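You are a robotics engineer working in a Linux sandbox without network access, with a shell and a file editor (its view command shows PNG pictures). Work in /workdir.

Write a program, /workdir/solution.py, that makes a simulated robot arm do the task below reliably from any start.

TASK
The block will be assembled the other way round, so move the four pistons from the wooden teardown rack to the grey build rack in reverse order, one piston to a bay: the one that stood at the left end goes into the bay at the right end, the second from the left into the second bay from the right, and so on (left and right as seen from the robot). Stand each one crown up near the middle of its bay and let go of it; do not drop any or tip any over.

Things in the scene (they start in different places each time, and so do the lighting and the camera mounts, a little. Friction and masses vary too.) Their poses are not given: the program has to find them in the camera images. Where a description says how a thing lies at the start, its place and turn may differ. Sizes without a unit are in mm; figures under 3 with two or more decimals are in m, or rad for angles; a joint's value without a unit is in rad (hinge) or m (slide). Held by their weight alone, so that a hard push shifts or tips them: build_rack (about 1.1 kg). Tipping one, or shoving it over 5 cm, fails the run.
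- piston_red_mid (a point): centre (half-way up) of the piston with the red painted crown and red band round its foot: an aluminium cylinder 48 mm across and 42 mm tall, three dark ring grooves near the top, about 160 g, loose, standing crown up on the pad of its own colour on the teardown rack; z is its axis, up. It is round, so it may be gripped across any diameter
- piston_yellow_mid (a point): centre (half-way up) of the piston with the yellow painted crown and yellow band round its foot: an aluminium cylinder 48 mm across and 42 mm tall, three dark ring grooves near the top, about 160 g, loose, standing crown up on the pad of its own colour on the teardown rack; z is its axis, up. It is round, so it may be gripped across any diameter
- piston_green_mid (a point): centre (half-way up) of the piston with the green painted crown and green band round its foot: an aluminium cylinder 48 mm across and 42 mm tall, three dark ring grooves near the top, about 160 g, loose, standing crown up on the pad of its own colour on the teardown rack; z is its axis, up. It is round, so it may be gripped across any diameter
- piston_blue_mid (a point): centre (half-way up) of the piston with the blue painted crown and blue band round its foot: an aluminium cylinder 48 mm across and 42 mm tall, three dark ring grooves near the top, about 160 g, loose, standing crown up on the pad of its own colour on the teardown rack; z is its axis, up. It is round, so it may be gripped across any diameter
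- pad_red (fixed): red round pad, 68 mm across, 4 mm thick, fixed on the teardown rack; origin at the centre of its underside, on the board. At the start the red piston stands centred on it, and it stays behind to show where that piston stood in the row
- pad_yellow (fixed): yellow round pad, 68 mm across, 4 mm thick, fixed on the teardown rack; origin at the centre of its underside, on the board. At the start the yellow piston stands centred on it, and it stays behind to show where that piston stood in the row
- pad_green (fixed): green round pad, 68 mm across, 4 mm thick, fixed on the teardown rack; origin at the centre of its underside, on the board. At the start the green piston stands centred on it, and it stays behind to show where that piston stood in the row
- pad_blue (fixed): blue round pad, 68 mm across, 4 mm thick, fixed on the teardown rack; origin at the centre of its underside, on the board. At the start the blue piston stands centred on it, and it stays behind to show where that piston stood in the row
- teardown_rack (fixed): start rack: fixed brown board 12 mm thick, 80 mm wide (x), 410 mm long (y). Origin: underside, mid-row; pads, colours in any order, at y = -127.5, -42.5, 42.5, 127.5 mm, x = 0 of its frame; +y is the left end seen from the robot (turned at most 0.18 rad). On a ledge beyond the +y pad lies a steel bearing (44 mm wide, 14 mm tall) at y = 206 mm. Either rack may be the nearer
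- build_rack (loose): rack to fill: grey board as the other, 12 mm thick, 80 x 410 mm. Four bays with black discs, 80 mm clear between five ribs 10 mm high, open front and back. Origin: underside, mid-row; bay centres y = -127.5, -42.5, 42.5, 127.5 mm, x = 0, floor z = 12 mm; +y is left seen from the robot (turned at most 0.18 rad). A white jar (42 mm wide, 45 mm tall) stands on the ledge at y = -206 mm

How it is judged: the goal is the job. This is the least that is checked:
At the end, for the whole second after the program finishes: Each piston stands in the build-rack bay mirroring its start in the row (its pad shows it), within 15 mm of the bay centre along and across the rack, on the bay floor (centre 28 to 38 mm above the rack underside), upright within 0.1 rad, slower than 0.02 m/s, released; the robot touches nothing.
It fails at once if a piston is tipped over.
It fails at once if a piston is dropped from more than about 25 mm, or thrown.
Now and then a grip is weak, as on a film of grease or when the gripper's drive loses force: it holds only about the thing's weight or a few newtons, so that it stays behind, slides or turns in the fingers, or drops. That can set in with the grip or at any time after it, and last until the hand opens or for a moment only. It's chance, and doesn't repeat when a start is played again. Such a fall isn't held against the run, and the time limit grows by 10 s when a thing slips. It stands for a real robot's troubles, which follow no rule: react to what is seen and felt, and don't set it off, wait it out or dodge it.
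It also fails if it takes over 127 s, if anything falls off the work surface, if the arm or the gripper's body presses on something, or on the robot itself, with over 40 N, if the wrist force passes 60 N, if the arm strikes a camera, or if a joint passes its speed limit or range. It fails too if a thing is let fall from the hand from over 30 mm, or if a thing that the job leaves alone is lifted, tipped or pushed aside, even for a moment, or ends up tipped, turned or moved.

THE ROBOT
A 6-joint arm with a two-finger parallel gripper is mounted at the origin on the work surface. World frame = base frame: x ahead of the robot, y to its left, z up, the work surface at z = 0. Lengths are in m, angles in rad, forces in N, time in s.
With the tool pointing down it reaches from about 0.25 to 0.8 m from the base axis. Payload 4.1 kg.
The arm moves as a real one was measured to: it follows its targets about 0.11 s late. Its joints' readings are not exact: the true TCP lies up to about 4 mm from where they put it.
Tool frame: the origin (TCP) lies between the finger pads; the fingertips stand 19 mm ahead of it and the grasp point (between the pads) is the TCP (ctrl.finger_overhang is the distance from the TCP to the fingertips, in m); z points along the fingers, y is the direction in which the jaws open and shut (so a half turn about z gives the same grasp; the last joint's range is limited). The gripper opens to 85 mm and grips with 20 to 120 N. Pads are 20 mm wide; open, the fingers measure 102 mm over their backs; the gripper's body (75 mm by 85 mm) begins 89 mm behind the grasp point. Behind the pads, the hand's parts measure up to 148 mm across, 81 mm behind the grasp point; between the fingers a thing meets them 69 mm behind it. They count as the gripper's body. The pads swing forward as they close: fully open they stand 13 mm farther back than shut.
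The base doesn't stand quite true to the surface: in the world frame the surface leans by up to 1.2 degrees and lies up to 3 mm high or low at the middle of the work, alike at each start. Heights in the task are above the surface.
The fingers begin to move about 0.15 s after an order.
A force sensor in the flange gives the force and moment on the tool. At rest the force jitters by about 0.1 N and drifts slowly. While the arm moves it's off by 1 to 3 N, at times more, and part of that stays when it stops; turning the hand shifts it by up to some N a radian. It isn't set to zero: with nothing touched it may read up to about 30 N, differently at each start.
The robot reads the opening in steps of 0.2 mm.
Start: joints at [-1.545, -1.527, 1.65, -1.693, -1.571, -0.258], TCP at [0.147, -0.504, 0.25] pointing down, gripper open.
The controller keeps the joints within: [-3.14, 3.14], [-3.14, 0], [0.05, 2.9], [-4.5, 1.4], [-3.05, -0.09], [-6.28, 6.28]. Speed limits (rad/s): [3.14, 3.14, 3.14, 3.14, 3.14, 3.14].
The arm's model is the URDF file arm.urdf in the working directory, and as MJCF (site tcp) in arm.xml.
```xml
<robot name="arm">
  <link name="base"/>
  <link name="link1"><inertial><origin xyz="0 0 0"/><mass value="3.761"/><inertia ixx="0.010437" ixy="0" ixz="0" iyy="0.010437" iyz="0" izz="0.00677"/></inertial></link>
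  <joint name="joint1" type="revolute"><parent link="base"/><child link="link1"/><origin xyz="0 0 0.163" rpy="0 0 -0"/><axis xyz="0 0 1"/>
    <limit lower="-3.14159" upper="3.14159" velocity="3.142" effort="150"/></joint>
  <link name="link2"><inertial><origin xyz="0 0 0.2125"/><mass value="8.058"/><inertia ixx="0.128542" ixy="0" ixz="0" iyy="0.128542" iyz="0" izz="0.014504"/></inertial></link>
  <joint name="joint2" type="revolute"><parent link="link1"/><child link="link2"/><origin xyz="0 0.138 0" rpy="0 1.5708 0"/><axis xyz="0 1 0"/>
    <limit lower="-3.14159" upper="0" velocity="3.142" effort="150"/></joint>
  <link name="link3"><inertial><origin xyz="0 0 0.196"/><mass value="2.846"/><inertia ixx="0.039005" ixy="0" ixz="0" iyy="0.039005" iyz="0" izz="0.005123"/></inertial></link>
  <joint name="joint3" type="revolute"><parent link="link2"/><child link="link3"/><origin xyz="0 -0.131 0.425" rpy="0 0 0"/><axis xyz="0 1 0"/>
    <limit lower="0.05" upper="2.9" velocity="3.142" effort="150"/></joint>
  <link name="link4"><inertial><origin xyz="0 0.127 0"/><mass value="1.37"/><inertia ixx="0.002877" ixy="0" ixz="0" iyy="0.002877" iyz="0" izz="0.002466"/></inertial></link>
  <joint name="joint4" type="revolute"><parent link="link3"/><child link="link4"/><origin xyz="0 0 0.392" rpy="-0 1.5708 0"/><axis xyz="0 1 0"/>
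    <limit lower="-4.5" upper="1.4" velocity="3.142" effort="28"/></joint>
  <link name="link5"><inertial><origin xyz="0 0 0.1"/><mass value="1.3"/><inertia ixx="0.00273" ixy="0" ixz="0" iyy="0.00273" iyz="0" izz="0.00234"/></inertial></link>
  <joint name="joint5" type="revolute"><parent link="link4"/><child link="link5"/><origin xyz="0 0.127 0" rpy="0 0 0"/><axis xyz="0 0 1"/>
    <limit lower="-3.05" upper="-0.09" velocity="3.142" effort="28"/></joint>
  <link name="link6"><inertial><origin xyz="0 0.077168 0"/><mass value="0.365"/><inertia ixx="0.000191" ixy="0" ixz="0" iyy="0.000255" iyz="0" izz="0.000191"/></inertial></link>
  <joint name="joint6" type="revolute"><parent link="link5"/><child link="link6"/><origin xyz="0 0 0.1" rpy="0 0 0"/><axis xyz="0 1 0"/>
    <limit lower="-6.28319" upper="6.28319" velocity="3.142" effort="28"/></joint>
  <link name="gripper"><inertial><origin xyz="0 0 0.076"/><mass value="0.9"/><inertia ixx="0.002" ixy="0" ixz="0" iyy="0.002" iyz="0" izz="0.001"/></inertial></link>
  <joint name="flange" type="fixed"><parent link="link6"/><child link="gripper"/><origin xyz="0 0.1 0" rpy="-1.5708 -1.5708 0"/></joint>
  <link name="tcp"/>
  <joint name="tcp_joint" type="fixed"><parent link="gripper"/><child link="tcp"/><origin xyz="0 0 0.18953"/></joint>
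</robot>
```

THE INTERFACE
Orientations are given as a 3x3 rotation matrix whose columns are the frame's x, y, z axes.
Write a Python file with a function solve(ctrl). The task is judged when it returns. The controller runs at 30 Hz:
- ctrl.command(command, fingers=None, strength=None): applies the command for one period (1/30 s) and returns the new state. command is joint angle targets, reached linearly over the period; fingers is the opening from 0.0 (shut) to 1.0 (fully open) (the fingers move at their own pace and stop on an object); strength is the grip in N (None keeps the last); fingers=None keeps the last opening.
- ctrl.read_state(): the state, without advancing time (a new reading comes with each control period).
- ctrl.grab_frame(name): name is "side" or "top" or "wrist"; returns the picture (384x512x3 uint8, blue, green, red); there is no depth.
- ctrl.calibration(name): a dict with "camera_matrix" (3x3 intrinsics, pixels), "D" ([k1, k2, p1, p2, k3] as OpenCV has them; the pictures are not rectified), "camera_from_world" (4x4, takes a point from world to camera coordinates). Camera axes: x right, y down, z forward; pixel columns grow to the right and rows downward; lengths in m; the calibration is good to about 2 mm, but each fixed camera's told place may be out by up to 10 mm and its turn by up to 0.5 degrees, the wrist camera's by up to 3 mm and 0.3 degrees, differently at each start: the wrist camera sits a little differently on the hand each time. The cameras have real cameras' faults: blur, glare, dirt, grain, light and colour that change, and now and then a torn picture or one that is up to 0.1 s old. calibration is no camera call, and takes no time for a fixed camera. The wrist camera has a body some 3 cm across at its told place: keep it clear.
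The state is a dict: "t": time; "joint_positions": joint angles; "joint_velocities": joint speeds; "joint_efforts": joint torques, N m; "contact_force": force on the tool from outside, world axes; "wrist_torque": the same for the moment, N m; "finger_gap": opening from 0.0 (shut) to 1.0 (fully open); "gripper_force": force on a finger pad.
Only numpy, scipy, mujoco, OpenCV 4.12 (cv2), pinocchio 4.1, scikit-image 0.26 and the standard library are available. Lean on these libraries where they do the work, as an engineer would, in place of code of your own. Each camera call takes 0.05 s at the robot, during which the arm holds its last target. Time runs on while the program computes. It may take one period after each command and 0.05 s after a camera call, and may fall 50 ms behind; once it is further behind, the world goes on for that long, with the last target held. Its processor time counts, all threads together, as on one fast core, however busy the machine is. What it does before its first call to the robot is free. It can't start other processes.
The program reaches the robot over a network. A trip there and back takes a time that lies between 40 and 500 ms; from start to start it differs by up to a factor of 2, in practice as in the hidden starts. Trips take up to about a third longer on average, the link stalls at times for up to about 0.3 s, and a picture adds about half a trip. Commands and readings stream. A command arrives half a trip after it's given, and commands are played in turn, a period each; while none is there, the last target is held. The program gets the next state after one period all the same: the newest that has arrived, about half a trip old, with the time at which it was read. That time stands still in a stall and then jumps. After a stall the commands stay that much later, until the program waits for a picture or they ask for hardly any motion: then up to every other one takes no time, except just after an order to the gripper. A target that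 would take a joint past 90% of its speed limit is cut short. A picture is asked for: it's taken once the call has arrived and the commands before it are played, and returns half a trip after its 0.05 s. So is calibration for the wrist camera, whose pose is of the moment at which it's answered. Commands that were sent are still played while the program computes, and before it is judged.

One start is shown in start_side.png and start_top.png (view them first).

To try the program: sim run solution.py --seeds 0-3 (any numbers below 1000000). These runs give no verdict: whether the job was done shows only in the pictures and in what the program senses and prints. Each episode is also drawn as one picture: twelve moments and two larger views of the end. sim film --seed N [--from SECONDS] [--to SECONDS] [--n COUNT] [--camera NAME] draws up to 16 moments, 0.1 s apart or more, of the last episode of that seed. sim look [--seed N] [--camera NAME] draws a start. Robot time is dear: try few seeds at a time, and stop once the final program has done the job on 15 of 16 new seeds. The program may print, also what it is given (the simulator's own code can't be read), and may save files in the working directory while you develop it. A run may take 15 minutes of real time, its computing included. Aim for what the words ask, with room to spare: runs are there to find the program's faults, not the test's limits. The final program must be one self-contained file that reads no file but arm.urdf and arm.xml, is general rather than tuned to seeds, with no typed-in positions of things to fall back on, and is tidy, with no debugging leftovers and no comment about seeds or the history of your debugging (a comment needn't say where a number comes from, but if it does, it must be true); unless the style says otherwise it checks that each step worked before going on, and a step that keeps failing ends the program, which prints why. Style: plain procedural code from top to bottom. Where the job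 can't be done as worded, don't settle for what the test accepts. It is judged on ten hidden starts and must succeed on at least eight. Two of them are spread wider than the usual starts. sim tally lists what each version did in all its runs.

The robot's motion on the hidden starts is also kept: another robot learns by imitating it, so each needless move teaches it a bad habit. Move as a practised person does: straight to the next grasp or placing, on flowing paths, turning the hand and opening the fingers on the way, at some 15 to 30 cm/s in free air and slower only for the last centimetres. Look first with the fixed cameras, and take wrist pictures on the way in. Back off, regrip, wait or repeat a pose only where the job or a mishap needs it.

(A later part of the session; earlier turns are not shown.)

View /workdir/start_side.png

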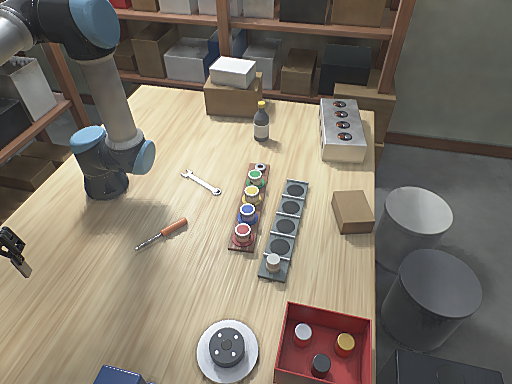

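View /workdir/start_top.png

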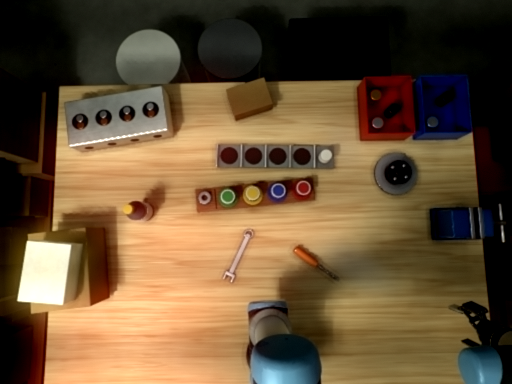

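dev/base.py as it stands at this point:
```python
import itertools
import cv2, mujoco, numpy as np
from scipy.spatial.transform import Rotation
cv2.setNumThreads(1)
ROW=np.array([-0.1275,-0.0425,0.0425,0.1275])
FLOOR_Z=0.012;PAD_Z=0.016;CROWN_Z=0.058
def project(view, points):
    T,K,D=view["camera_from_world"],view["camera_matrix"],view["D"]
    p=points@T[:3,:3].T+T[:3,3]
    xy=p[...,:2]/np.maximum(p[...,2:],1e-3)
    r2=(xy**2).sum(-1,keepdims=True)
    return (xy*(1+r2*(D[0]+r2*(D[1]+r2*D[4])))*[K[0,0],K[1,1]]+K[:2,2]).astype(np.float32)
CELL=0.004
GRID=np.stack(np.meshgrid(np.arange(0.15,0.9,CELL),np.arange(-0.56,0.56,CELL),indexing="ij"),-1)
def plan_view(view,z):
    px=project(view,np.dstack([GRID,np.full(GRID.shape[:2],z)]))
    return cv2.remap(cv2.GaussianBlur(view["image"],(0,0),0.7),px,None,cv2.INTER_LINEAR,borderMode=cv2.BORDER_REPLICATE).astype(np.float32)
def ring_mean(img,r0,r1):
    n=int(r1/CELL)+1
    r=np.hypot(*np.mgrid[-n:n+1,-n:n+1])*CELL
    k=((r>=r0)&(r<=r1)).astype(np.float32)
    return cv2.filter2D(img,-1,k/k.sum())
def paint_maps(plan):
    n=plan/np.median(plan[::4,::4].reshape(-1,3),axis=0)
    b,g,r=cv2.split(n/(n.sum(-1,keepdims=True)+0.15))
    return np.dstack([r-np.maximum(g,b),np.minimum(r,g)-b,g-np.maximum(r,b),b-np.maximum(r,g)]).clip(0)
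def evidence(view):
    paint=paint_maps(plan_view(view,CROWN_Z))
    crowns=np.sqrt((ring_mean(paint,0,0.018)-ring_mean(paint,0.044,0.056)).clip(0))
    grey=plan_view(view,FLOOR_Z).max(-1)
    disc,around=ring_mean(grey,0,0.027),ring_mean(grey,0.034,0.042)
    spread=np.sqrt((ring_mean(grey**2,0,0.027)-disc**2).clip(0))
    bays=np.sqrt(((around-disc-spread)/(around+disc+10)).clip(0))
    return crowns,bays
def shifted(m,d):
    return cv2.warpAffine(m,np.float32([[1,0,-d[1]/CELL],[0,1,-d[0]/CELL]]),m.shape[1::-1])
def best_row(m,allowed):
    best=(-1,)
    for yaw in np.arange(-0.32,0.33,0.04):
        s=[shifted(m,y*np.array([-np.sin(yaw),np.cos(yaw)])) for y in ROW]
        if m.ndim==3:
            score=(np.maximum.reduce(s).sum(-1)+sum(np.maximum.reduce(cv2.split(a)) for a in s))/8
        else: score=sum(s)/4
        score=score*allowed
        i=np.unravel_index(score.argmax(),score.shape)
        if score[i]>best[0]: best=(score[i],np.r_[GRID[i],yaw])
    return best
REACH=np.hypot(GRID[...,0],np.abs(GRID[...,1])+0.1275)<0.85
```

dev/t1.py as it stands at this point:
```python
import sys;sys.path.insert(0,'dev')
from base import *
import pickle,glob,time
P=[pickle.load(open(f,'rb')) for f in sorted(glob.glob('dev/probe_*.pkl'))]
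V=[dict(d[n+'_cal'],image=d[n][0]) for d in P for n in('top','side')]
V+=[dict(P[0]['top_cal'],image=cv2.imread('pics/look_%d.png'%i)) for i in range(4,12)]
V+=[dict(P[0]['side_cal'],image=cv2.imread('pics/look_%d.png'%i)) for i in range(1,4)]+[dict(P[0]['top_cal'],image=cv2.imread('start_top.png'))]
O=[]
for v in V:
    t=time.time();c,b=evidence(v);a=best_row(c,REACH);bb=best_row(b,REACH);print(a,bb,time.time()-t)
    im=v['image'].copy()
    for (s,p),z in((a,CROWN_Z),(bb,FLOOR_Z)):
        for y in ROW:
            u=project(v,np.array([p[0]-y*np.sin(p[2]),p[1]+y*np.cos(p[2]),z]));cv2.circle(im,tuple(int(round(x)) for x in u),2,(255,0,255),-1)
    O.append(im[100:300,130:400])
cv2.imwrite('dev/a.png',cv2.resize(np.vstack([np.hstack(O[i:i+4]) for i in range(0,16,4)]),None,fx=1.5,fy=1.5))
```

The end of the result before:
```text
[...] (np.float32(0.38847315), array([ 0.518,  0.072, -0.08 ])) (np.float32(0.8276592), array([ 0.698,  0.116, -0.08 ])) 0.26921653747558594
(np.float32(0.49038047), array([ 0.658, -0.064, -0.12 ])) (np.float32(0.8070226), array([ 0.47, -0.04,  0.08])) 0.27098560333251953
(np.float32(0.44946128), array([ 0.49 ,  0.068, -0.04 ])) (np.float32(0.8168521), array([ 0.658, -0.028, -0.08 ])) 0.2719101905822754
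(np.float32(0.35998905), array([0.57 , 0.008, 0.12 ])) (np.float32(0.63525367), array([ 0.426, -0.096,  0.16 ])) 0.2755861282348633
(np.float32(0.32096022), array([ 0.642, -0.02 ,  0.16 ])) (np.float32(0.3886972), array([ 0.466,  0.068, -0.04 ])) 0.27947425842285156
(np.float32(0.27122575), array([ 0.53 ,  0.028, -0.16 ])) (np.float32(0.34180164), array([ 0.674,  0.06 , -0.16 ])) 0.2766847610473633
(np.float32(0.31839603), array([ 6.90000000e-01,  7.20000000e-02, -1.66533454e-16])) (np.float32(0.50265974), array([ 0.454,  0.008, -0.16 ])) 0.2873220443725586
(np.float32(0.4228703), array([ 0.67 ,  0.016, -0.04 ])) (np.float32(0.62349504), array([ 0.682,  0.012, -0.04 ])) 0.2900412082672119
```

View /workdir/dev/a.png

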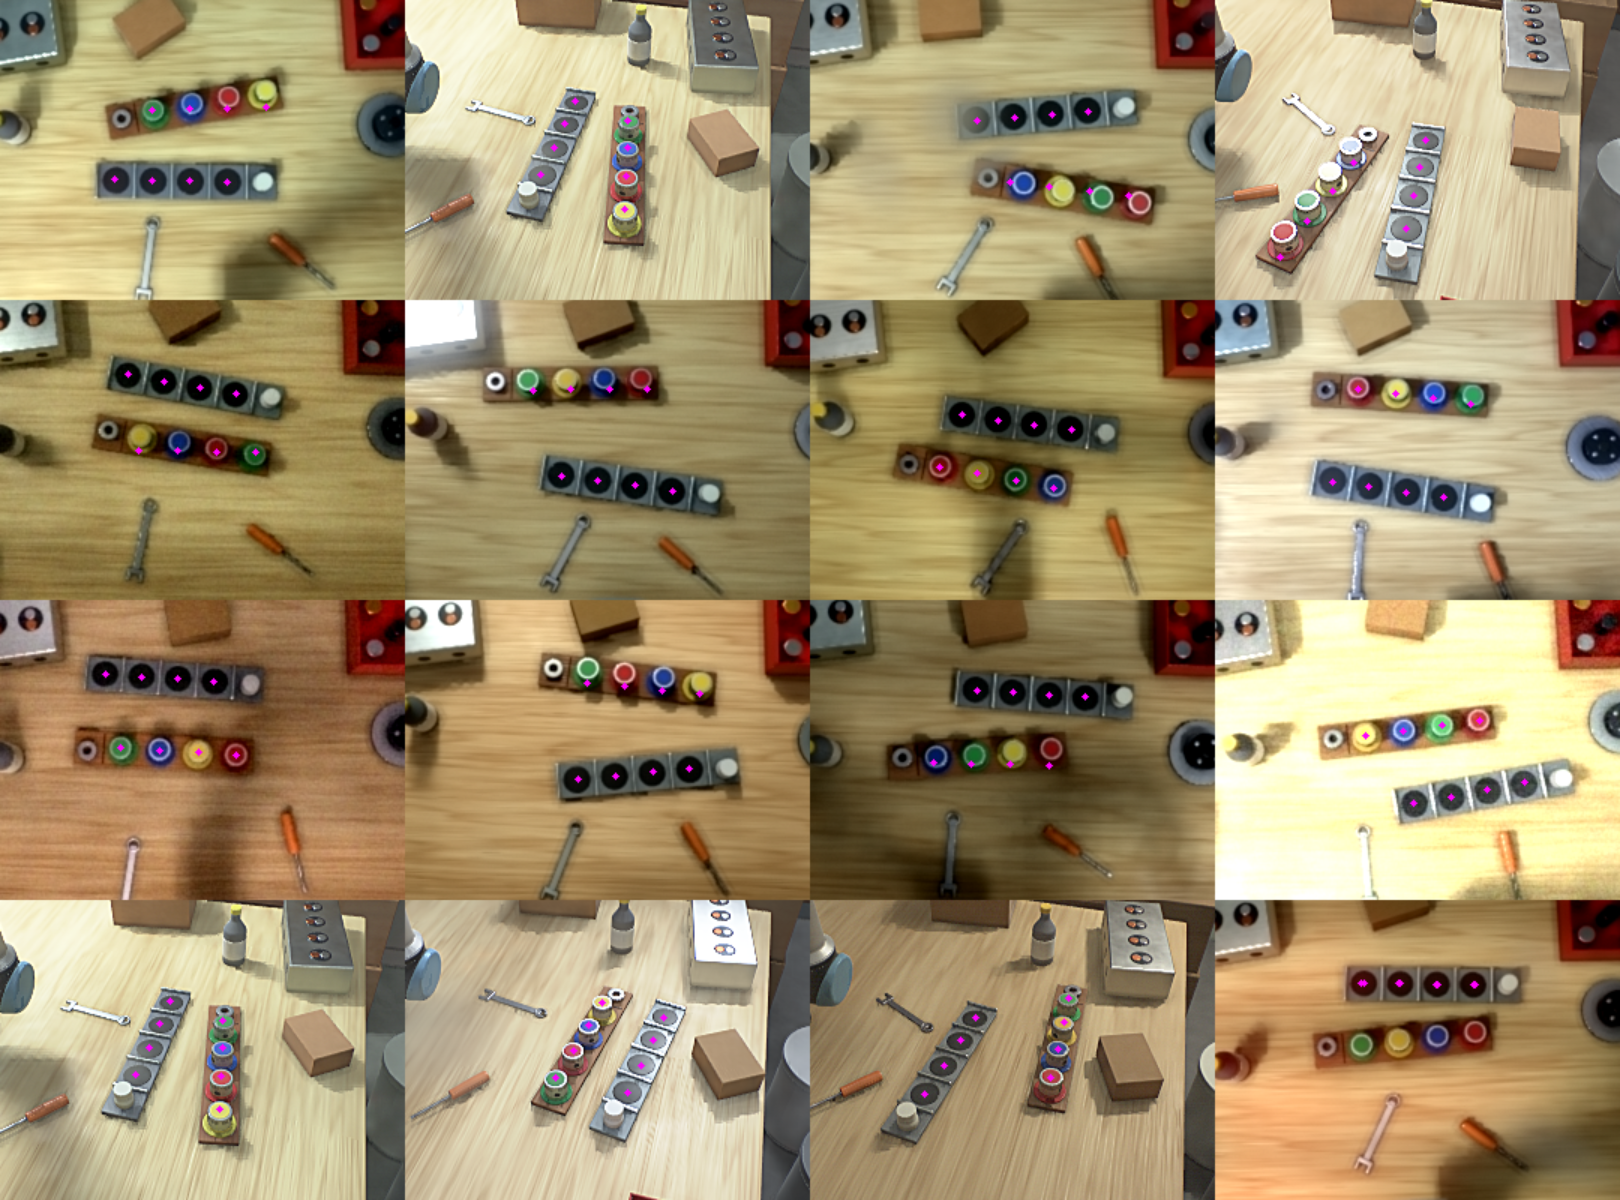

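```bash
cd /workdir; python3 - <<'E'
s=open('dev/base.py').read()
s=s[:s.index('def evidence')]+'''
def evidence(view):
    plan=plan_view(view,CROWN_Z)
    paint=paint_maps(plan)
    paint=np.sqrt((ring_mean(paint,0,0.030)-ring_mean(paint,0.044,0.056)).clip(0))
    pale=np.log(plan.min(-1)+25)
    rim=ring_mean(pale,0.0195,0.0245)
    rims=np.sqrt(np.minimum(rim-ring_mean(pale,0,0.016),rim-ring_mean(pale,0.027,0.033)).clip(0))
    grey=plan_view(view,FLOOR_Z).max(-1)
    disc,around=ring_mean(grey,0,0.027),ring_mean(grey,0.034,0.042)
    spread=np.sqrt((ring_mean(grey**2,0,0.027)-disc**2).clip(0))
    bays=np.sqrt(((around-disc-spread)/(around+disc+10)).clip(0))
    return rims,paint,bays
def best_row(m,allowed,paint=None):
    best=(-1,)
    for yaw in np.arange(-0.32,0.33,0.04):
        offs=np.rint(np.outer(ROW,[-np.sin(yaw),np.cos(yaw)])/CELL).astype(int)
        score=sum(np.roll(m,-o,(0,1)) for o in offs)/4
        if paint is not None:
            score=score+np.maximum.reduce([np.roll(paint,-o,(0,1)) for o in offs])@np.full(4,0.25,np.float32)
        score=score*allowed
        i=np.unravel_index(score.argmax(),score.shape)
        if score[i]>best[0]: best=(score[i],np.r_[GRID[i],yaw])
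    return best
REACH=np.hypot(GRID[...,0],np.abs(GRID[...,1])+0.1275)<0.85
'''
open('dev/base.py','w').write(s)
s=open('dev/t1.py').read().replace("c,b=evidence(v);a=best_row(c,REACH)","c,pp,b=evidence(v);a=best_row(c,REACH,pp)")
open('dev/t1.py','w').write(s)
E
python3 dev/t1.py
```

View /workdir/dev/a.png

```text
(np.float32(0.70339), array([6.3400000e-01, 4.4408921e-16, 1.6000000e-01])) (np.float32(0.6421969), array([ 0.458,  0.092, -0.04 ])) 0.3790709972381592
(np.float32(0.6495592), array([ 0.642, -0.024,  0.16 ])) (np.float32(0.3878306), array([ 0.466,  0.068, -0.04 ])) 0.26021909713745117
(np.float32(0.8145449), array([ 0.434, -0.148, -0.2  ])) (np.float32(0.6440114), array([ 0.614, -0.044,  0.08 ])) 0.25502848625183105
(np.float32(0.47365224), array([ 0.454, -0.18 , -0.16 ])) (np.float32(0.37555844), array([ 0.606, -0.048,  0.08 ])) 0.25408244132995605
(np.float32(0.94863874), array([ 0.53 ,  0.028, -0.16 ])) (np.float32(0.8705003), array([ 0.682,  0.064, -0.2  ])) 0.25971364974975586
(np.float32(0.83616483), array([ 6.82000000e-01,  6.80000000e-02, -1.66533454e-16])) (np.float32(0.8092209), array([ 4.5000000e-01,  4.4408921e-16, -1.6000000e-01])) 0.312746524810791
(np.float32(1.0746412), array([ 0.466,  0.056, -0.2  ])) (np.float32(0.8655329), array([ 0.59 ,  0.008, -0.16 ])) 0.30393505096435547
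(np.float32(0.7868566), array([ 0.654,  0.024, -0.08 ])) (np.float32(0.6046774), array([ 0.438,  0.088, -0.16 ])) 0.310941219329834
(np.float32(0.8536718), array([ 0.518,  0.072, -0.08 ])) (np.float32(0.8473708), array([ 0.698,  0.116, -0.08 ])) 0.2519693374633789
(np.float32(0.79907876), array([ 0.69 , -0.068, -0.12 ])) (np.float32(0.81250644), array([ 0.47, -0.04,  0.08])) 0.2590210437774658
(np.float32(0.89477086), array([0.514, 0.06 , 0.04 ])) (np.float32(0.83872724), array([ 0.658, -0.028, -0.08 ])) 0.24950265884399414
(np.float32(0.7180965), array([0.57 , 0.008, 0.12 ])) (np.float32(0.6465583), array([ 0.426, -0.096,  0.16 ])) 0.2579233646392822
(np.float32(0.6502), array([ 0.642, -0.024,  0.16 ])) (np.float32(0.38903612), array([ 0.466,  0.068, -0.04 ])) 0.30616235733032227
(np.float32(0.73634166), array([ 0.53 ,  0.028, -0.16 ])) (np.float32(0.344905), array([ 0.674,  0.06 , -0.2  ])) 0.2559330463409424
(np.float32(0.64764184), array([ 6.90000000e-01,  7.20000000e-02, -1.66533454e-16])) (np.float32(0.5112772), array([ 0.454,  0.008, -0.16 ])) 0.31052541732788086
(np.float32(0.90884876), array([0.546, 0.02 , 0.08 ])) (np.float32(0.63051856), array([ 0.682,  0.012, -0.04 ])) 0.25443410873413086
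```

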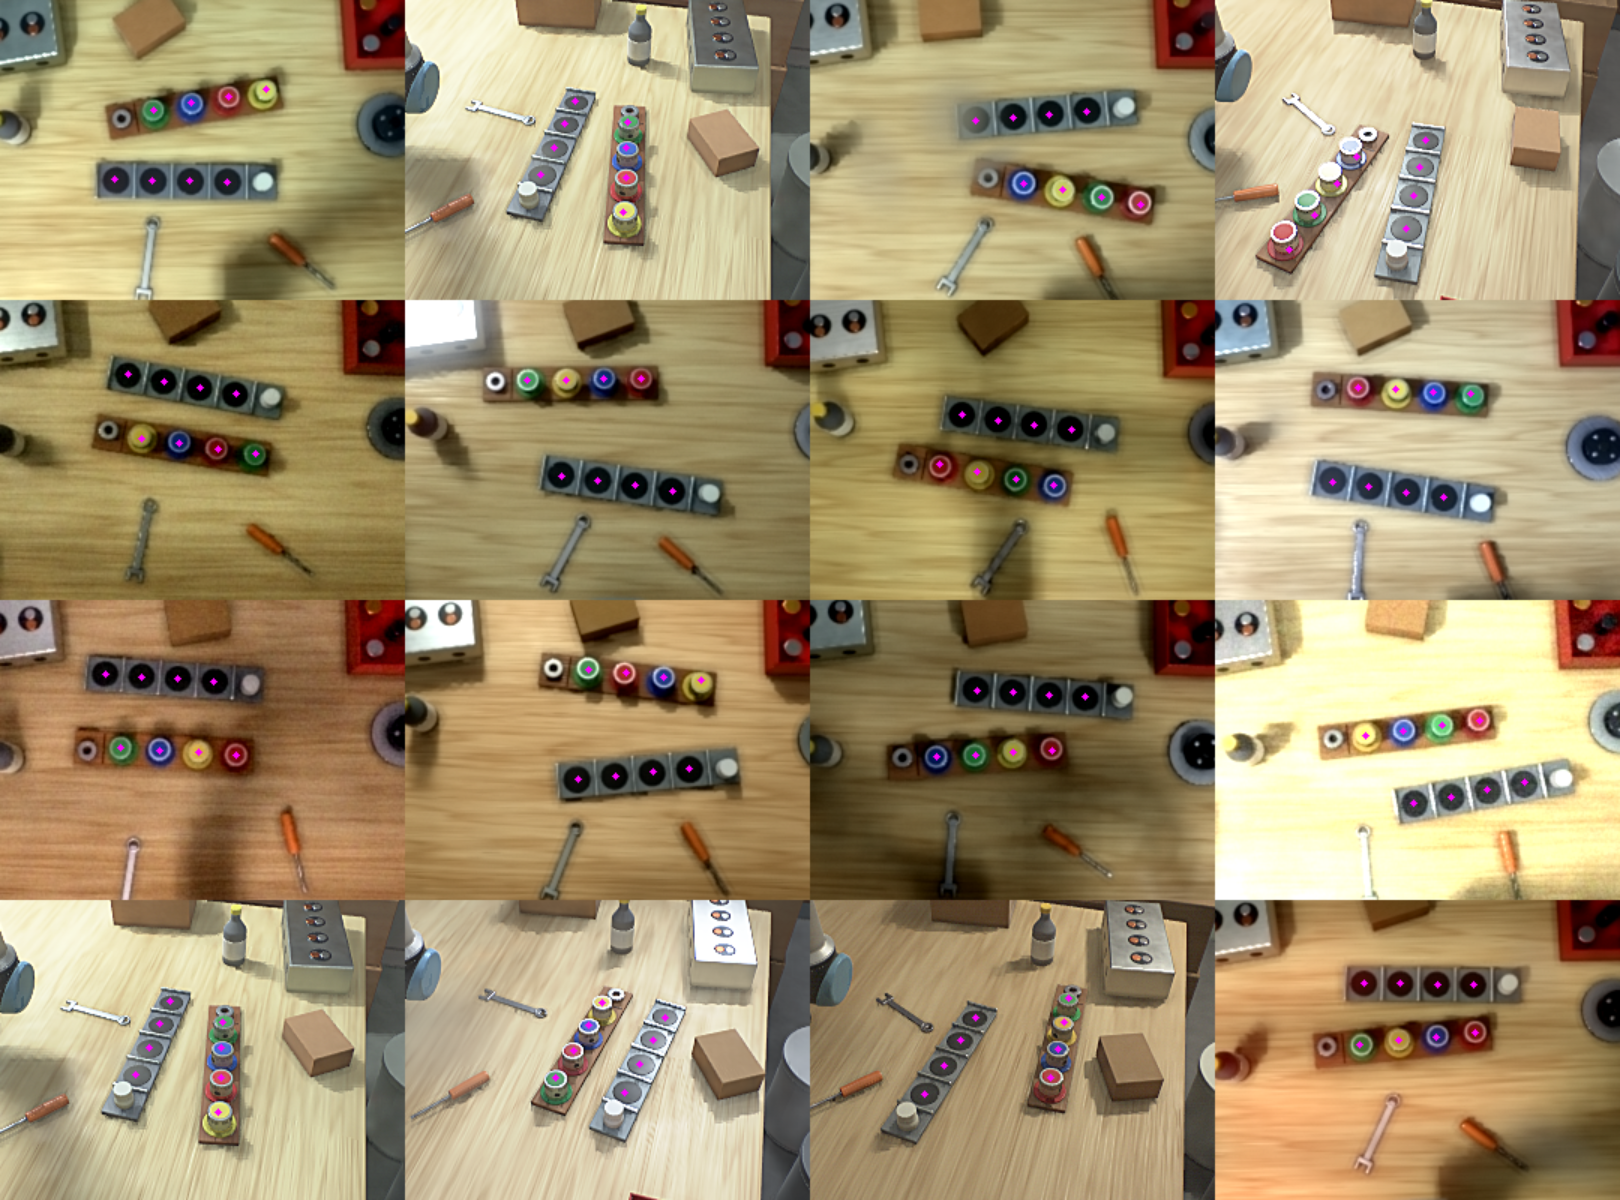

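```bash
cd /workdir; cat dev/base.py - > dev/probe2.py <<'E'
import pickle,os
M=mujoco.MjModel.from_xml_path('arm.xml');DD=mujoco.MjData(M)
def fk(q):
    DD.qpos[:]=q;mujoco.mj_kinematics(M,DD);T=np.eye(4);T[:3,:3]=DD.site_xmat[0].reshape(3,3);T[:3,3]=DD.site_xpos[0];return T
def ik(p,yaw,q):
    R=Rotation.from_euler('z',yaw).as_matrix()@np.array([[0,-1,0],[-1,0,0],[0,0,-1.]])
    J=np.zeros((6,6))
    for _ in range(10):
        T=fk(q);e=np.r_[p-T[:3,3],cv2.Rodrigues(R@T[:3,:3].T)[0].ravel()]
        if abs(e).max()<1e-5:break
        mujoco.mj_comPos(M,DD);mujoco.mj_jacSite(M,DD,J[:3],J[3:],0);q=q+np.linalg.solve(J,e)
    return q
def solve(ctrl):
    V={n:dict(ctrl.calibration(n),image=ctrl.grab_frame(n)) for n in('top','side')}
    c,pp,b=evidence(V['top']);A=best_row(c,REACH,pp)[1];B=best_row(b,REACH)[1]
    at=lambda P,y,z:np.array([P[0]-y*np.sin(P[2]),P[1]+y*np.cos(P[2]),z,P[2]])
    q=ctrl.read_state()['joint_positions'];T=fk(q);cur=np.r_[T[:3,3],np.arctan2(T[0,0],-T[1,0])]
    W=[];S=[]
    for g in [at(A,-.17,.2),at(A,ROW[0],.11),at(B,ROW[3],.10),at(A,ROW[3],.11),at(B,ROW[0],.10)]:
        n=int(np.linalg.norm((g-cur)[:3])/.2*30)+12
        for i in range(1,n+1):
            u=i/n;u=u*u*(3-2*u);x=cur+u*(g-cur);q=ik(x[:3],x[3],q);S.append((q,ctrl.command(q)))
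        cur=g
        for i in range(8):S.append((q,ctrl.command(q)))
        im=ctrl.grab_frame('wrist');W.append(dict(ctrl.calibration('wrist'),image=im,s=ctrl.read_state()))
    pickle.dump((V,A,B,W,S),open('dev/w_%d.pkl'%int(abs(V['top']['camera_from_world'][0][3])*1e6),'wb'))
E
sim run dev/probe2.py --seeds 0-1; python3 -c "
import pickle,glob,cv2,numpy as np
I=[w['image'] for f in sorted(glob.glob('dev/w_*.pkl')) for w in pickle.load(open(f,'rb'))[3]]
I=I[:5]+[I[0]*0]+I[5:]+[I[0]*0]
cv2.imwrite('dev/a.png',np.vstack([np.hstack(I[i:i+3]) for i in range(0,12,3)]))"
```

View /workdir/dev/a.png

```text
seed 0: ran (11.85 s, 0.12 s of it while the program computed)
  peaks (forces smoothed over 0.04 s; joint_speed as a share of its limit): {'wrist_N': 1.83, 'joint_speed': 0.26}
seed 1: ran (13.36 s, 0.09 s of it while the program computed)
  peaks (forces smoothed over 0.04 s; joint_speed as a share of its limit): {'wrist_N': 0.75, 'joint_speed': 0.18}
seed 0 drawn, picture: /workdir/pics/film_4_0.png
seed 1 drawn, picture: /workdir/pics/film_4_1.png
2 run
```

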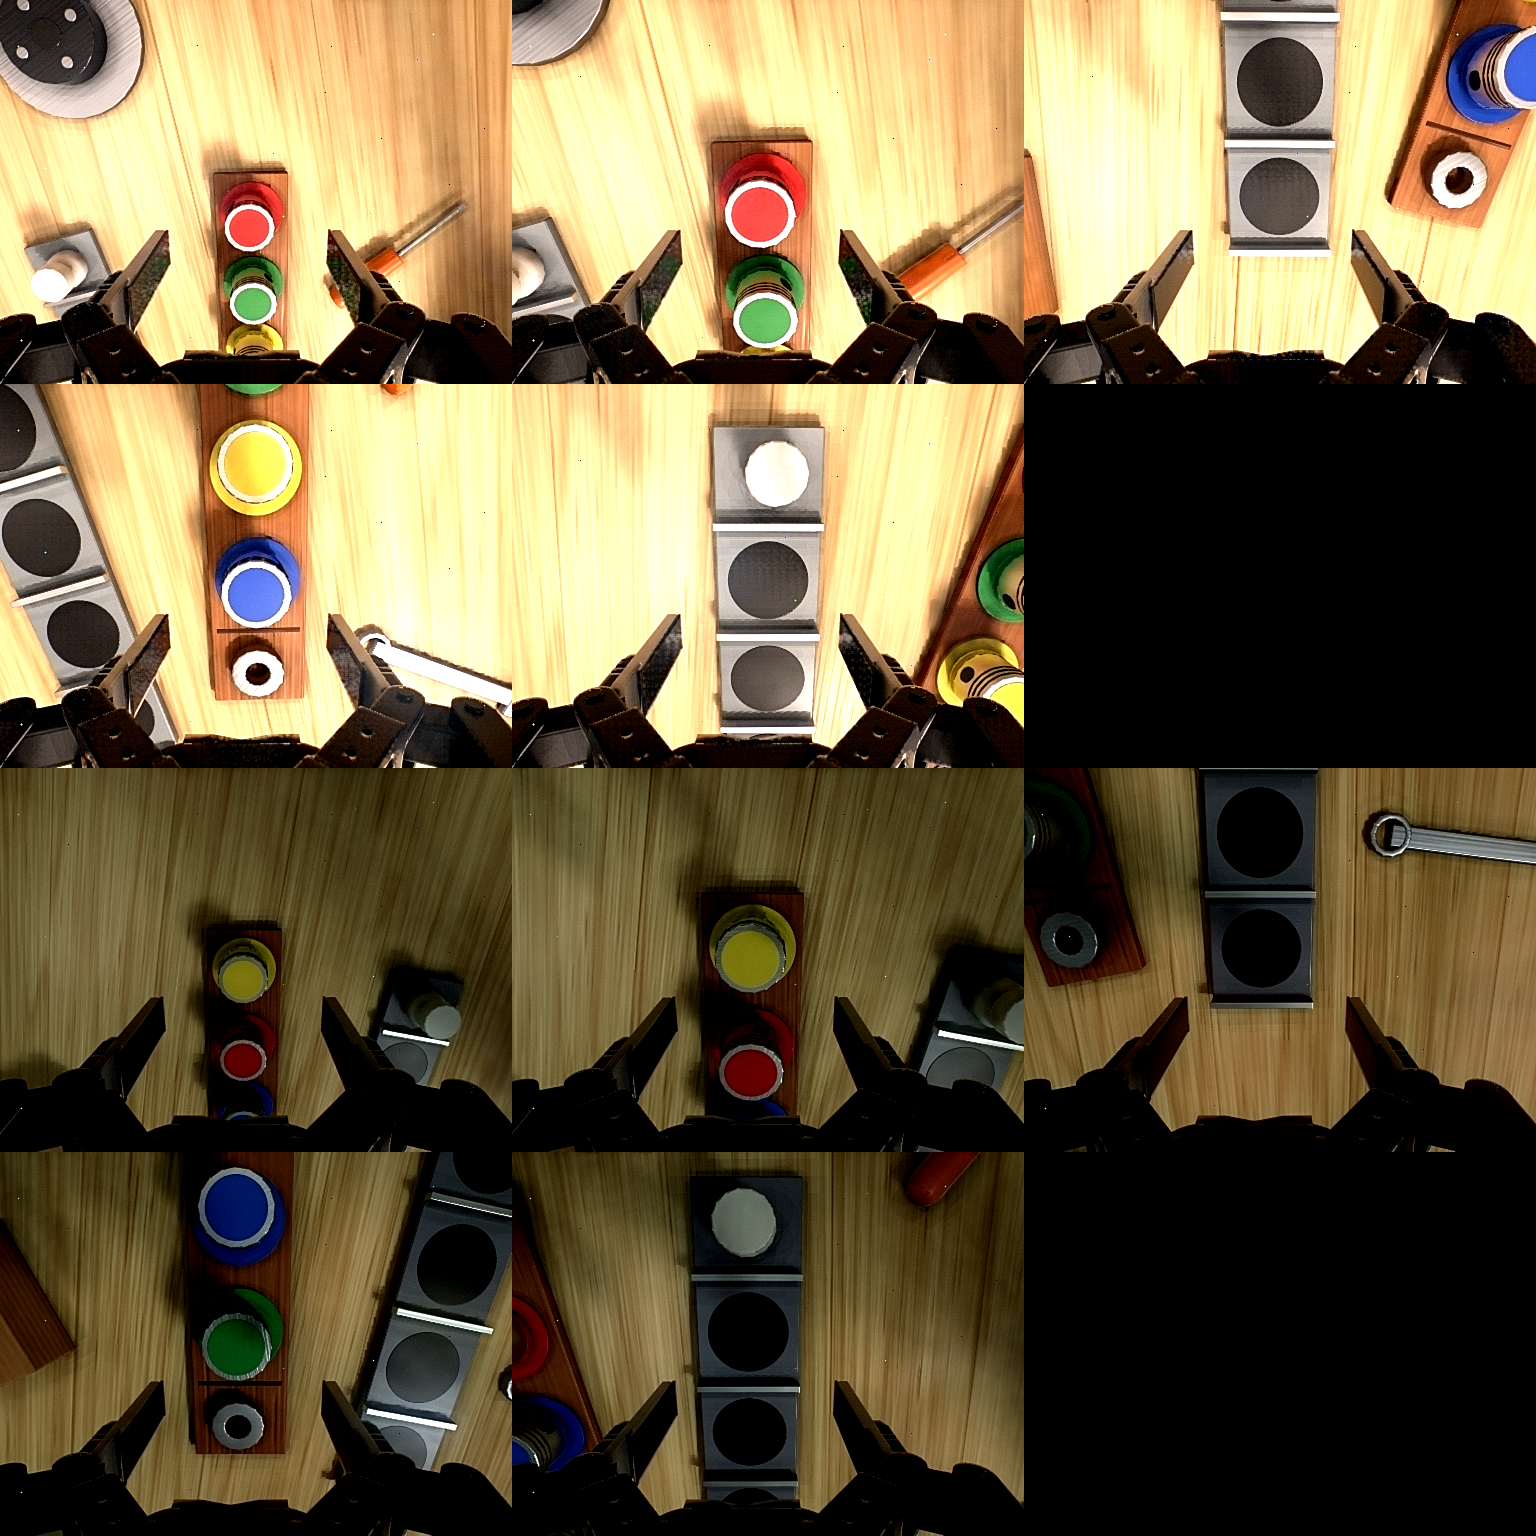

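```bash
cd /workdir; cat > dev/circ.py <<'E'
from base import *
def camera_place(view):
    T=view["camera_from_world"];return -T[:3,:3].T@T[:3,3]
def sample(view,points):
    px=project(view,points)
    return cv2.remap(view["pale"],px,None,cv2.INTER_LINEAR,borderValue=float('nan'))
def prep(view):
    view["pale"]=np.sqrt(cv2.GaussianBlur(view["image"].astype(np.float32),(0,0),0.8).min(-1)+4)
def fit_circle(view,centre,radius,span=0.003):
    ang=np.linspace(0,2*np.pi,96,endpoint=False);u=np.c_[np.cos(ang),np.sin(ang),0*ang]
    c=np.array(centre,float);r=radius
    for reach in (span,0.0015):
        steps=np.arange(-reach-0.0005,reach+0.00051,0.00025)
        prof=sample(view,c+u[:,None]*(r+steps)[None,:,None])
        slope=np.nan_to_num(prof[:,2:]-prof[:,:-2])
        k=slope[:,1:-1].argmax(1)+1;i=np.arange(96)
        a,b,d=slope[i,k-1],slope[i,k],slope[i,k+1]
        ok=(b>0.04)&(b>=a)&(b>=d)
        off=steps[k+1]+0.00025*0.5*(a-d)/np.minimum(a-2*b+d,-1e-6)
        A=np.c_[u[:,:2],np.ones(96)];x=np.zeros(3)
        for sc in (2e-3,1e-3,6e-4,4e-4,4e-4):
            w=ok/(1+((off-A@x)/sc)**2)**2
            x=np.linalg.solve(A.T@(A*w[:,None])+1e-3*np.eye(3),A.T@(w*off))
        good=ok&(abs(off-A@x)<5e-4)
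        c[:2]+=x[:2];r+=x[2]
    return c,r,good.mean(),np.std((off-A@x)[good]) if good.any() else 0
def vote(view,centre,radius,search):
    n=int((radius+search)*1000)+3
    g=np.mgrid[-n:n+1,-n:n+1].transpose(1,2,0)*1e-3
    patch=sample(view,centre+np.dstack([g,0*g[...,0]]))
    gx,gy=[np.nan_to_num(cv2.Sobel(patch,-1,1-k,k,scale=1/8)) for k in (1,0)]
    mag=np.hypot(gx,gy)+0.08
    m=int(radius*1000)+3
    k=np.mgrid[-m:m+1,-m:m+1].astype(np.float32);rr=np.hypot(*k)+1e-6
    ring=np.exp(-0.5*((rr-radius*1000)/0.9)**2).astype(np.float32);ring/=ring.sum()
    s=cv2.matchTemplate(gx/mag,ring*k[0]/rr,cv2.TM_CCORR)+cv2.matchTemplate(gy/mag,ring*k[1]/rr,cv2.TM_CCORR)
    i=np.unravel_index(s.argmax(),s.shape)
    return centre+np.r_[(np.array(i)-(n-m))*1e-3,0],s.max()
E
cat > dev/t2.py <<'E'
import sys;sys.path.insert(0,'dev')
from circ import *
import pickle,glob,time
np.set_printoptions(precision=1,suppress=True,linewidth=150)
for f in sorted(glob.glob('dev/w_*.pkl')):
    V,A,B,W,S=pickle.load(open(f,'rb'))
    for wi,w in enumerate(W):
        prep(w)
        for nm,P,z,R in(('P',A,CROWN_Z,.0195),('B',B,FLOOR_Z,.030)):
            last=None
            for j,y in enumerate(ROW):
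                c=np.array([P[0]-y*np.sin(P[2]),P[1]+y*np.cos(P[2]),z])
                c,s=vote(w,c,R,.025)
                if s<.15: last=None;continue
                c,r,g,sd=fit_circle(w,c,R)
                o=''
                if last is not None:
                    d=np.linalg.norm(c-last);o='pitch %.2f r/pitch*85 %.2f z %.1f'%(d*1e3,r/d*85,1e3*(camera_place(w)[2]+(z-camera_place(w)[2])*.085/d))
                print(wi,nm,j,c*1e3,'r %.2f vote %.2f in %.2f sd %.2f'%(r*1e3,s,g,sd*1e3),o);last=c if g>.4 else None
    import matplotlib
E
python3 dev/t2.py; cat > dev/t3.py <<'E'
import pickle,glob,numpy as np
np.set_printoptions(precision=2,suppress=True,linewidth=150)
V,A,B,W,S=pickle.load(open(sorted(glob.glob('dev/w_*.pkl'))[0],'rb'))
for q,s in S[70:125]: print('%.3f'%s['t'],(s['joint_positions']-q)*1e3,s['contact_force'])
E
python3 dev/t3.py
```

```text
0 P 0 [ 410.  -273.8   58. ] r 18.96 vote 0.89 in 0.98 sd 0.21 
0 P 1 [ 423.  -192.9   58. ] r 18.85 vote 0.87 in 0.96 sd 0.22 pitch 81.96 r/pitch*85 19.55 z 46.4
0 P 2 [ 436.1 -124.4   58. ] r 20.98 vote 0.27 in 0.34 sd 0.26 pitch 69.69 r/pitch*85 25.59 z -10.5
0 B 0 [ 628.  -173.3   12. ] r 30.70 vote 0.46 in 0.23 sd 0.22 
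0 B 1 [ 637.9 -110.5   12. ] r 30.22 vote 0.21 in 0.16 sd 0.29 
1 P 0 [ 409.1 -273.6   58. ] r 19.10 vote 0.87 in 1.00 sd 0.13 
1 P 1 [ 422.1 -192.8   58. ] r 19.07 vote 0.87 in 0.99 sd 0.17 pitch 81.80 r/pitch*85 19.81 z 49.3
1 B 0 [ 629.6 -180.2   12. ] r 30.13 vote 0.30 in 0.25 sd 0.25 
2 P 3 [456.  -23.2  58. ] r 18.71 vote 0.40 in 0.49 sd 0.12 
2 B 1 [635.2 -67.4  12. ] r 30.12 vote 0.16 in 0.15 sd 0.25 
2 B 2 [605.9  -4.6  12. ] r 30.58 vote 0.80 in 1.00 sd 0.15 
2 B 3 [599.6  79.6  12. ] r 30.63 vote 0.80 in 1.00 sd 0.16 pitch 84.43 r/pitch*85 30.84 z 10.3
3 P 2 [ 437.8 -107.6   58. ] r 19.12 vote 0.83 in 1.00 sd 0.14 
3 P 3 [453.8 -25.   58. ] r 18.91 vote 0.83 in 1.00 sd 0.13 pitch 84.10 r/pitch*85 19.11 z 55.6
3 B 0 [ 619.7 -174.6   12. ] r 30.72 vote 0.37 in 0.43 sd 0.16 
3 B 1 [613.5 -90.1  12. ] r 30.86 vote 0.74 in 0.98 sd 0.18 pitch 84.74 r/pitch*85 30.96 z 11.2
3 B 2 [606.7  -5.4  12. ] r 30.70 vote 0.82 in 0.91 sd 0.23 pitch 84.97 r/pitch*85 30.71 z 11.9
3 B 3 [609.2 102.6  12. ] r 30.15 vote 0.37 in 0.18 sd 0.25 pitch 108.03 r/pitch*85 23.72 z 69.1
4 P 2 [460.7 -92.8  58. ] r 21.05 vote 0.28 in 0.18 sd 0.22 
4 B 0 [ 619.5 -174.8   12. ] r 30.84 vote 0.75 in 0.99 sd 0.16 
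4 B 1 [612.9 -90.4  12. ] r 30.69 vote 0.77 in 0.99 sd 0.18 pitch 84.60 r/pitch*85 30.84 z 10.8
4 B 2 [585.7  -5.4  12. ] r 31.27 vote 0.25 in 0.14 sd 0.28 pitch 89.27 r/pitch*85 29.77 z 24.3
2.858 [-2.35 -0.32 -8.32  8.61 -0.01 -2.35] [  6.1    6.67 -13.31]
2.892 [ -3.94  -0.63 -13.9   14.35  -0.01  -3.91] [  6.26   6.22 -13.  ]
2.925 [ -5.67  -1.01 -19.9   20.57  -0.02  -5.62] [  6.93   6.49 -13.07]
2.958 [ -7.42  -1.55 -25.67  26.83  -0.03  -7.33] [  6.29   6.74 -12.14]
2.983 [ -9.43  -2.2  -32.37  34.05  -0.03  -9.33] [  6.15   6.45 -12.31]
3.025 [-10.67  -2.85 -36.21  38.4   -0.02 -10.52] [  6.29   5.82 -11.95]
3.058 [-12.07  -3.63 -40.47  43.45  -0.03 -11.91] [  7.3    6.84 -12.14]
3.092 [-13.28  -4.48 -44.03  47.89  -0.03 -13.13] [  6.15   7.9  -12.31]
3.125 [-14.33  -5.43 -46.85  51.7   -0.03 -14.21] [  6.21   6.42 -13.29]
3.158 [-15.21  -6.42 -48.96  54.86  -0.02 -15.09] [  5.87   6.56 -13.32]
3.192 [-15.9   -7.42 -50.37  57.33  -0.01 -15.79] [  6.07   6.01 -12.26]
3.225 [-16.39  -8.42 -51.08  59.11  -0.01 -16.29] [  6.09   5.63 -11.76]
3.258 [-16.67  -9.38 -51.14  60.19  -0.02 -16.6 ] [  6.81   7.29 -12.63]
3.292 [-16.78 -10.26 -50.55  60.55  -0.01 -16.71] [  6.28   6.65 -13.31]
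3.325 [-16.67 -10.99 -49.38  60.18  -0.01 -16.63] [  7.13   5.81 -13.33]
3.350 [-17.31 -12.14 -50.53  62.52  -0.01 -17.27] [  5.75   5.46 -12.73]
3.383 [-16.76 -12.48 -48.14  60.62  -0.01 -16.76] [  6.31   6.93 -13.5 ]
3.425 [-15.08 -11.91 -42.51  54.56   0.01 -15.08] [  5.65   6.63 -12.86]
3.458 [-14.12 -11.75 -39.22  51.12   0.01 -14.12] [  6.09   7.75 -12.53]
3.483 [-13.86 -11.96 -38.08  50.37   0.02 -13.92] [  6.11   8.16 -13.84]
3.525 [-11.85 -10.67 -32.1   43.15   0.01 -11.92] [  6.8    7.33 -14.01]
3.558 [-10.35  -9.61 -27.75  37.69   0.02 -10.42] [  6.7    5.75 -13.89]
3.583 [ -9.18  -8.72 -24.43  33.5    0.02  -9.25] [  6.31   7.01 -13.46]
3.617 [ -7.01  -6.82 -18.51  25.66   0.02  -7.08] [  5.88   6.33 -14.81]
3.658 [ -4.38  -4.33 -11.5   16.3    0.03  -4.48] [  5.96   6.83 -14.26]
3.692 [-2.75 -2.69 -7.23 10.53  0.03 -2.88] [  5.96   7.06 -13.86]
3.725 [-1.61 -1.52 -4.19  6.43  0.03 -1.76] [  5.7    7.08 -14.04]
3.758 [-0.88 -0.79 -2.45  3.81  0.02 -1.02] [  6.33   7.22 -13.59]
3.792 [-0.47 -0.39 -1.33  2.22  0.02 -0.6 ] [  6.23   6.72 -13.34]
3.825 [-0.24 -0.17 -0.7   1.28  0.02 -0.36] [  6.29   6.62 -13.24]
3.850 [-0.13 -0.09 -0.45  0.84  0.02 -0.22] [  6.15   6.58 -13.02]
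3.883 [-0.06 -0.03 -0.25  0.49  0.01 -0.13] [  6.21   6.52 -13.05]
4.083 [-0.47  0.05 -0.07  0.04  0.01 -0.31] [  5.92   6.7  -13.04]
4.125 [-1.83  0.15 -0.23  0.09  0.01 -1.19] [  5.95   6.77 -12.9 ]
4.150 [-4.04  0.35 -0.54  0.18  0.01 -2.63] [  5.76   6.94 -12.9 ]
4.192 [-6.86  0.59 -0.89  0.29 -0.02 -4.46] [  5.8    6.47 -13.05]
4.225 [-10.13   0.85  -1.27   0.42  -0.03  -6.55] [  6.35   6.19 -12.87]
4.258 [-13.56   1.09  -1.65   0.56  -0.04  -8.76] [  6.67   5.75 -12.9 ]
4.292 [-17.06   1.29  -2.     0.7   -0.04 -11.02] [  5.86   6.45 -13.42]
4.317 [-21.34   1.51  -2.38   0.86  -0.04 -13.8 ] [  5.78   6.63 -13.83]
4.350 [-25.     1.58  -2.59   0.99  -0.04 -16.19] [  5.52   5.56 -14.48]
4.392 [-27.39   1.52  -2.58   1.07  -0.05 -17.77] [  5.09   6.82 -13.76]
4.425 [-30.69   1.45  -2.63   1.19  -0.04 -19.95] [  5.45   6.66 -13.51]
4.450 [-35.46   1.39  -2.73   1.33  -0.05 -23.12] [  6.37   6.55 -14.06]
4.492 [-37.01   1.07  -2.44   1.37  -0.05 -24.17] [  6.11   6.85 -13.45]
4.525 [-40.02   0.75  -2.18   1.45  -0.04 -26.21] [  6.14   6.92 -13.33]
4.558 [-42.96   0.32  -1.83   1.52  -0.04 -28.17] [  6.35   7.56 -14.33]
4.592 [-45.77  -0.19  -1.38   1.57  -0.04 -30.09] [  6.     6.38 -14.02]
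4.625 [-48.51  -0.81  -0.81   1.61  -0.03 -31.97] [  6.38   5.76 -13.38]
4.658 [-51.12  -1.51  -0.14   1.65  -0.04 -33.76] [  6.12   5.94 -13.69]
4.683 [-56.39  -2.36   0.6    1.76  -0.03 -37.3 ] [  5.3    4.74 -12.74]
4.725 [-56.02  -3.2    1.52   1.67  -0.03 -37.12] [  5.66   6.59 -13.58]
4.750 [-61.36  -4.31   2.54   1.75  -0.03 -40.71] [  5.38   5.25 -12.96]
4.792 [-60.46  -5.23   3.59   1.64  -0.03 -40.16] [  5.04   6.55 -14.08]
4.817 [-65.79  -6.61   4.89   1.69  -0.03 -43.78] [  6.09   6.16 -13.9 ]
Traceback (most recent call last):
  File "/workdir/dev/t2.py", line 20, in <module>
    import matplotlib
ModuleNotFoundError: No module named 'matplotlib'
```

```bash
cd /workdir; sed -i '/matplotlib/d' dev/t2.py; python3 dev/t2.py | awk '{for(i=1;i<=NF;i++) if($i=="in" && $(i+1)>0.4) print}' | tail -16; python3 -c "
import pickle,glob,cv2,numpy as np
I=[pickle.load(open(f,'rb'))[3][k]['image'] for f in sorted(glob.glob('dev/w_*.pkl')) for k in (1,3)]
I=[i[o:o+250,180:330] for i,o in zip(I,(120,20,110,0))]
I[2:]=[(255*(i/255)**.5).astype(np.uint8) for i in I[2:]]
cv2.imwrite('dev/a.png',cv2.resize(np.hstack(I),None,fx=3,fy=3,interpolation=cv2.INTER_CUBIC))"
```

View /workdir/dev/a.png

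```text
4 B 0 [ 619.5 -174.8   12. ] r 30.84 vote 0.75 in 0.99 sd 0.16 
4 B 1 [612.9 -90.4  12. ] r 30.69 vote 0.77 in 0.99 sd 0.18 pitch 84.60 r/pitch*85 30.84 z 10.8
0 P 0 [ 665.2 -143.    58. ] r 19.00 vote 0.67 in 0.51 sd 0.28 
0 P 1 [651.5 -57.2  58. ] r 19.06 vote 0.87 in 0.95 sd 0.21 pitch 86.92 r/pitch*85 18.64 z 64.9
0 B 0 [464.7 -52.   12. ] r 30.99 vote 0.37 in 0.51 sd 0.21 
1 P 0 [ 664.  -142.7   58. ] r 19.03 vote 0.75 in 0.55 sd 0.24 
1 P 1 [650.8 -57.5  58. ] r 19.08 vote 0.89 in 1.00 sd 0.15 pitch 86.23 r/pitch*85 18.81 z 61.2
2 B 2 [468.4 119.7  12. ] r 30.47 vote 0.88 in 1.00 sd 0.12 
2 B 3 [471.7 203.2  12. ] r 30.27 vote 0.88 in 1.00 sd 0.15 pitch 83.58 r/pitch*85 30.78 z 7.6
3 P 2 [636.7  27.1  58. ] r 19.08 vote 0.87 in 1.00 sd 0.09 
3 P 3 [624.  113.3  58. ] r 19.19 vote 0.87 in 0.94 sd 0.19 pitch 87.19 r/pitch*85 18.70 z 63.6
3 B 1 [467.6  35.   12. ] r 30.35 vote 0.89 in 1.00 sd 0.16 
3 B 2 [471.  118.7  12. ] r 30.57 vote 0.72 in 1.00 sd 0.16 pitch 83.82 r/pitch*85 31.00 z 8.2
3 B 3 [474.  201.4  12. ] r 29.77 vote 0.31 in 0.45 sd 0.22 pitch 82.77 r/pitch*85 30.57 z 4.8
4 B 0 [462.4 -51.9  12. ] r 30.69 vote 0.87 in 0.98 sd 0.17 
4 B 1 [465.7  32.2  12. ] r 30.41 vote 0.90 in 0.97 sd 0.20 pitch 84.19 r/pitch*85 30.70 z 9.5
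```

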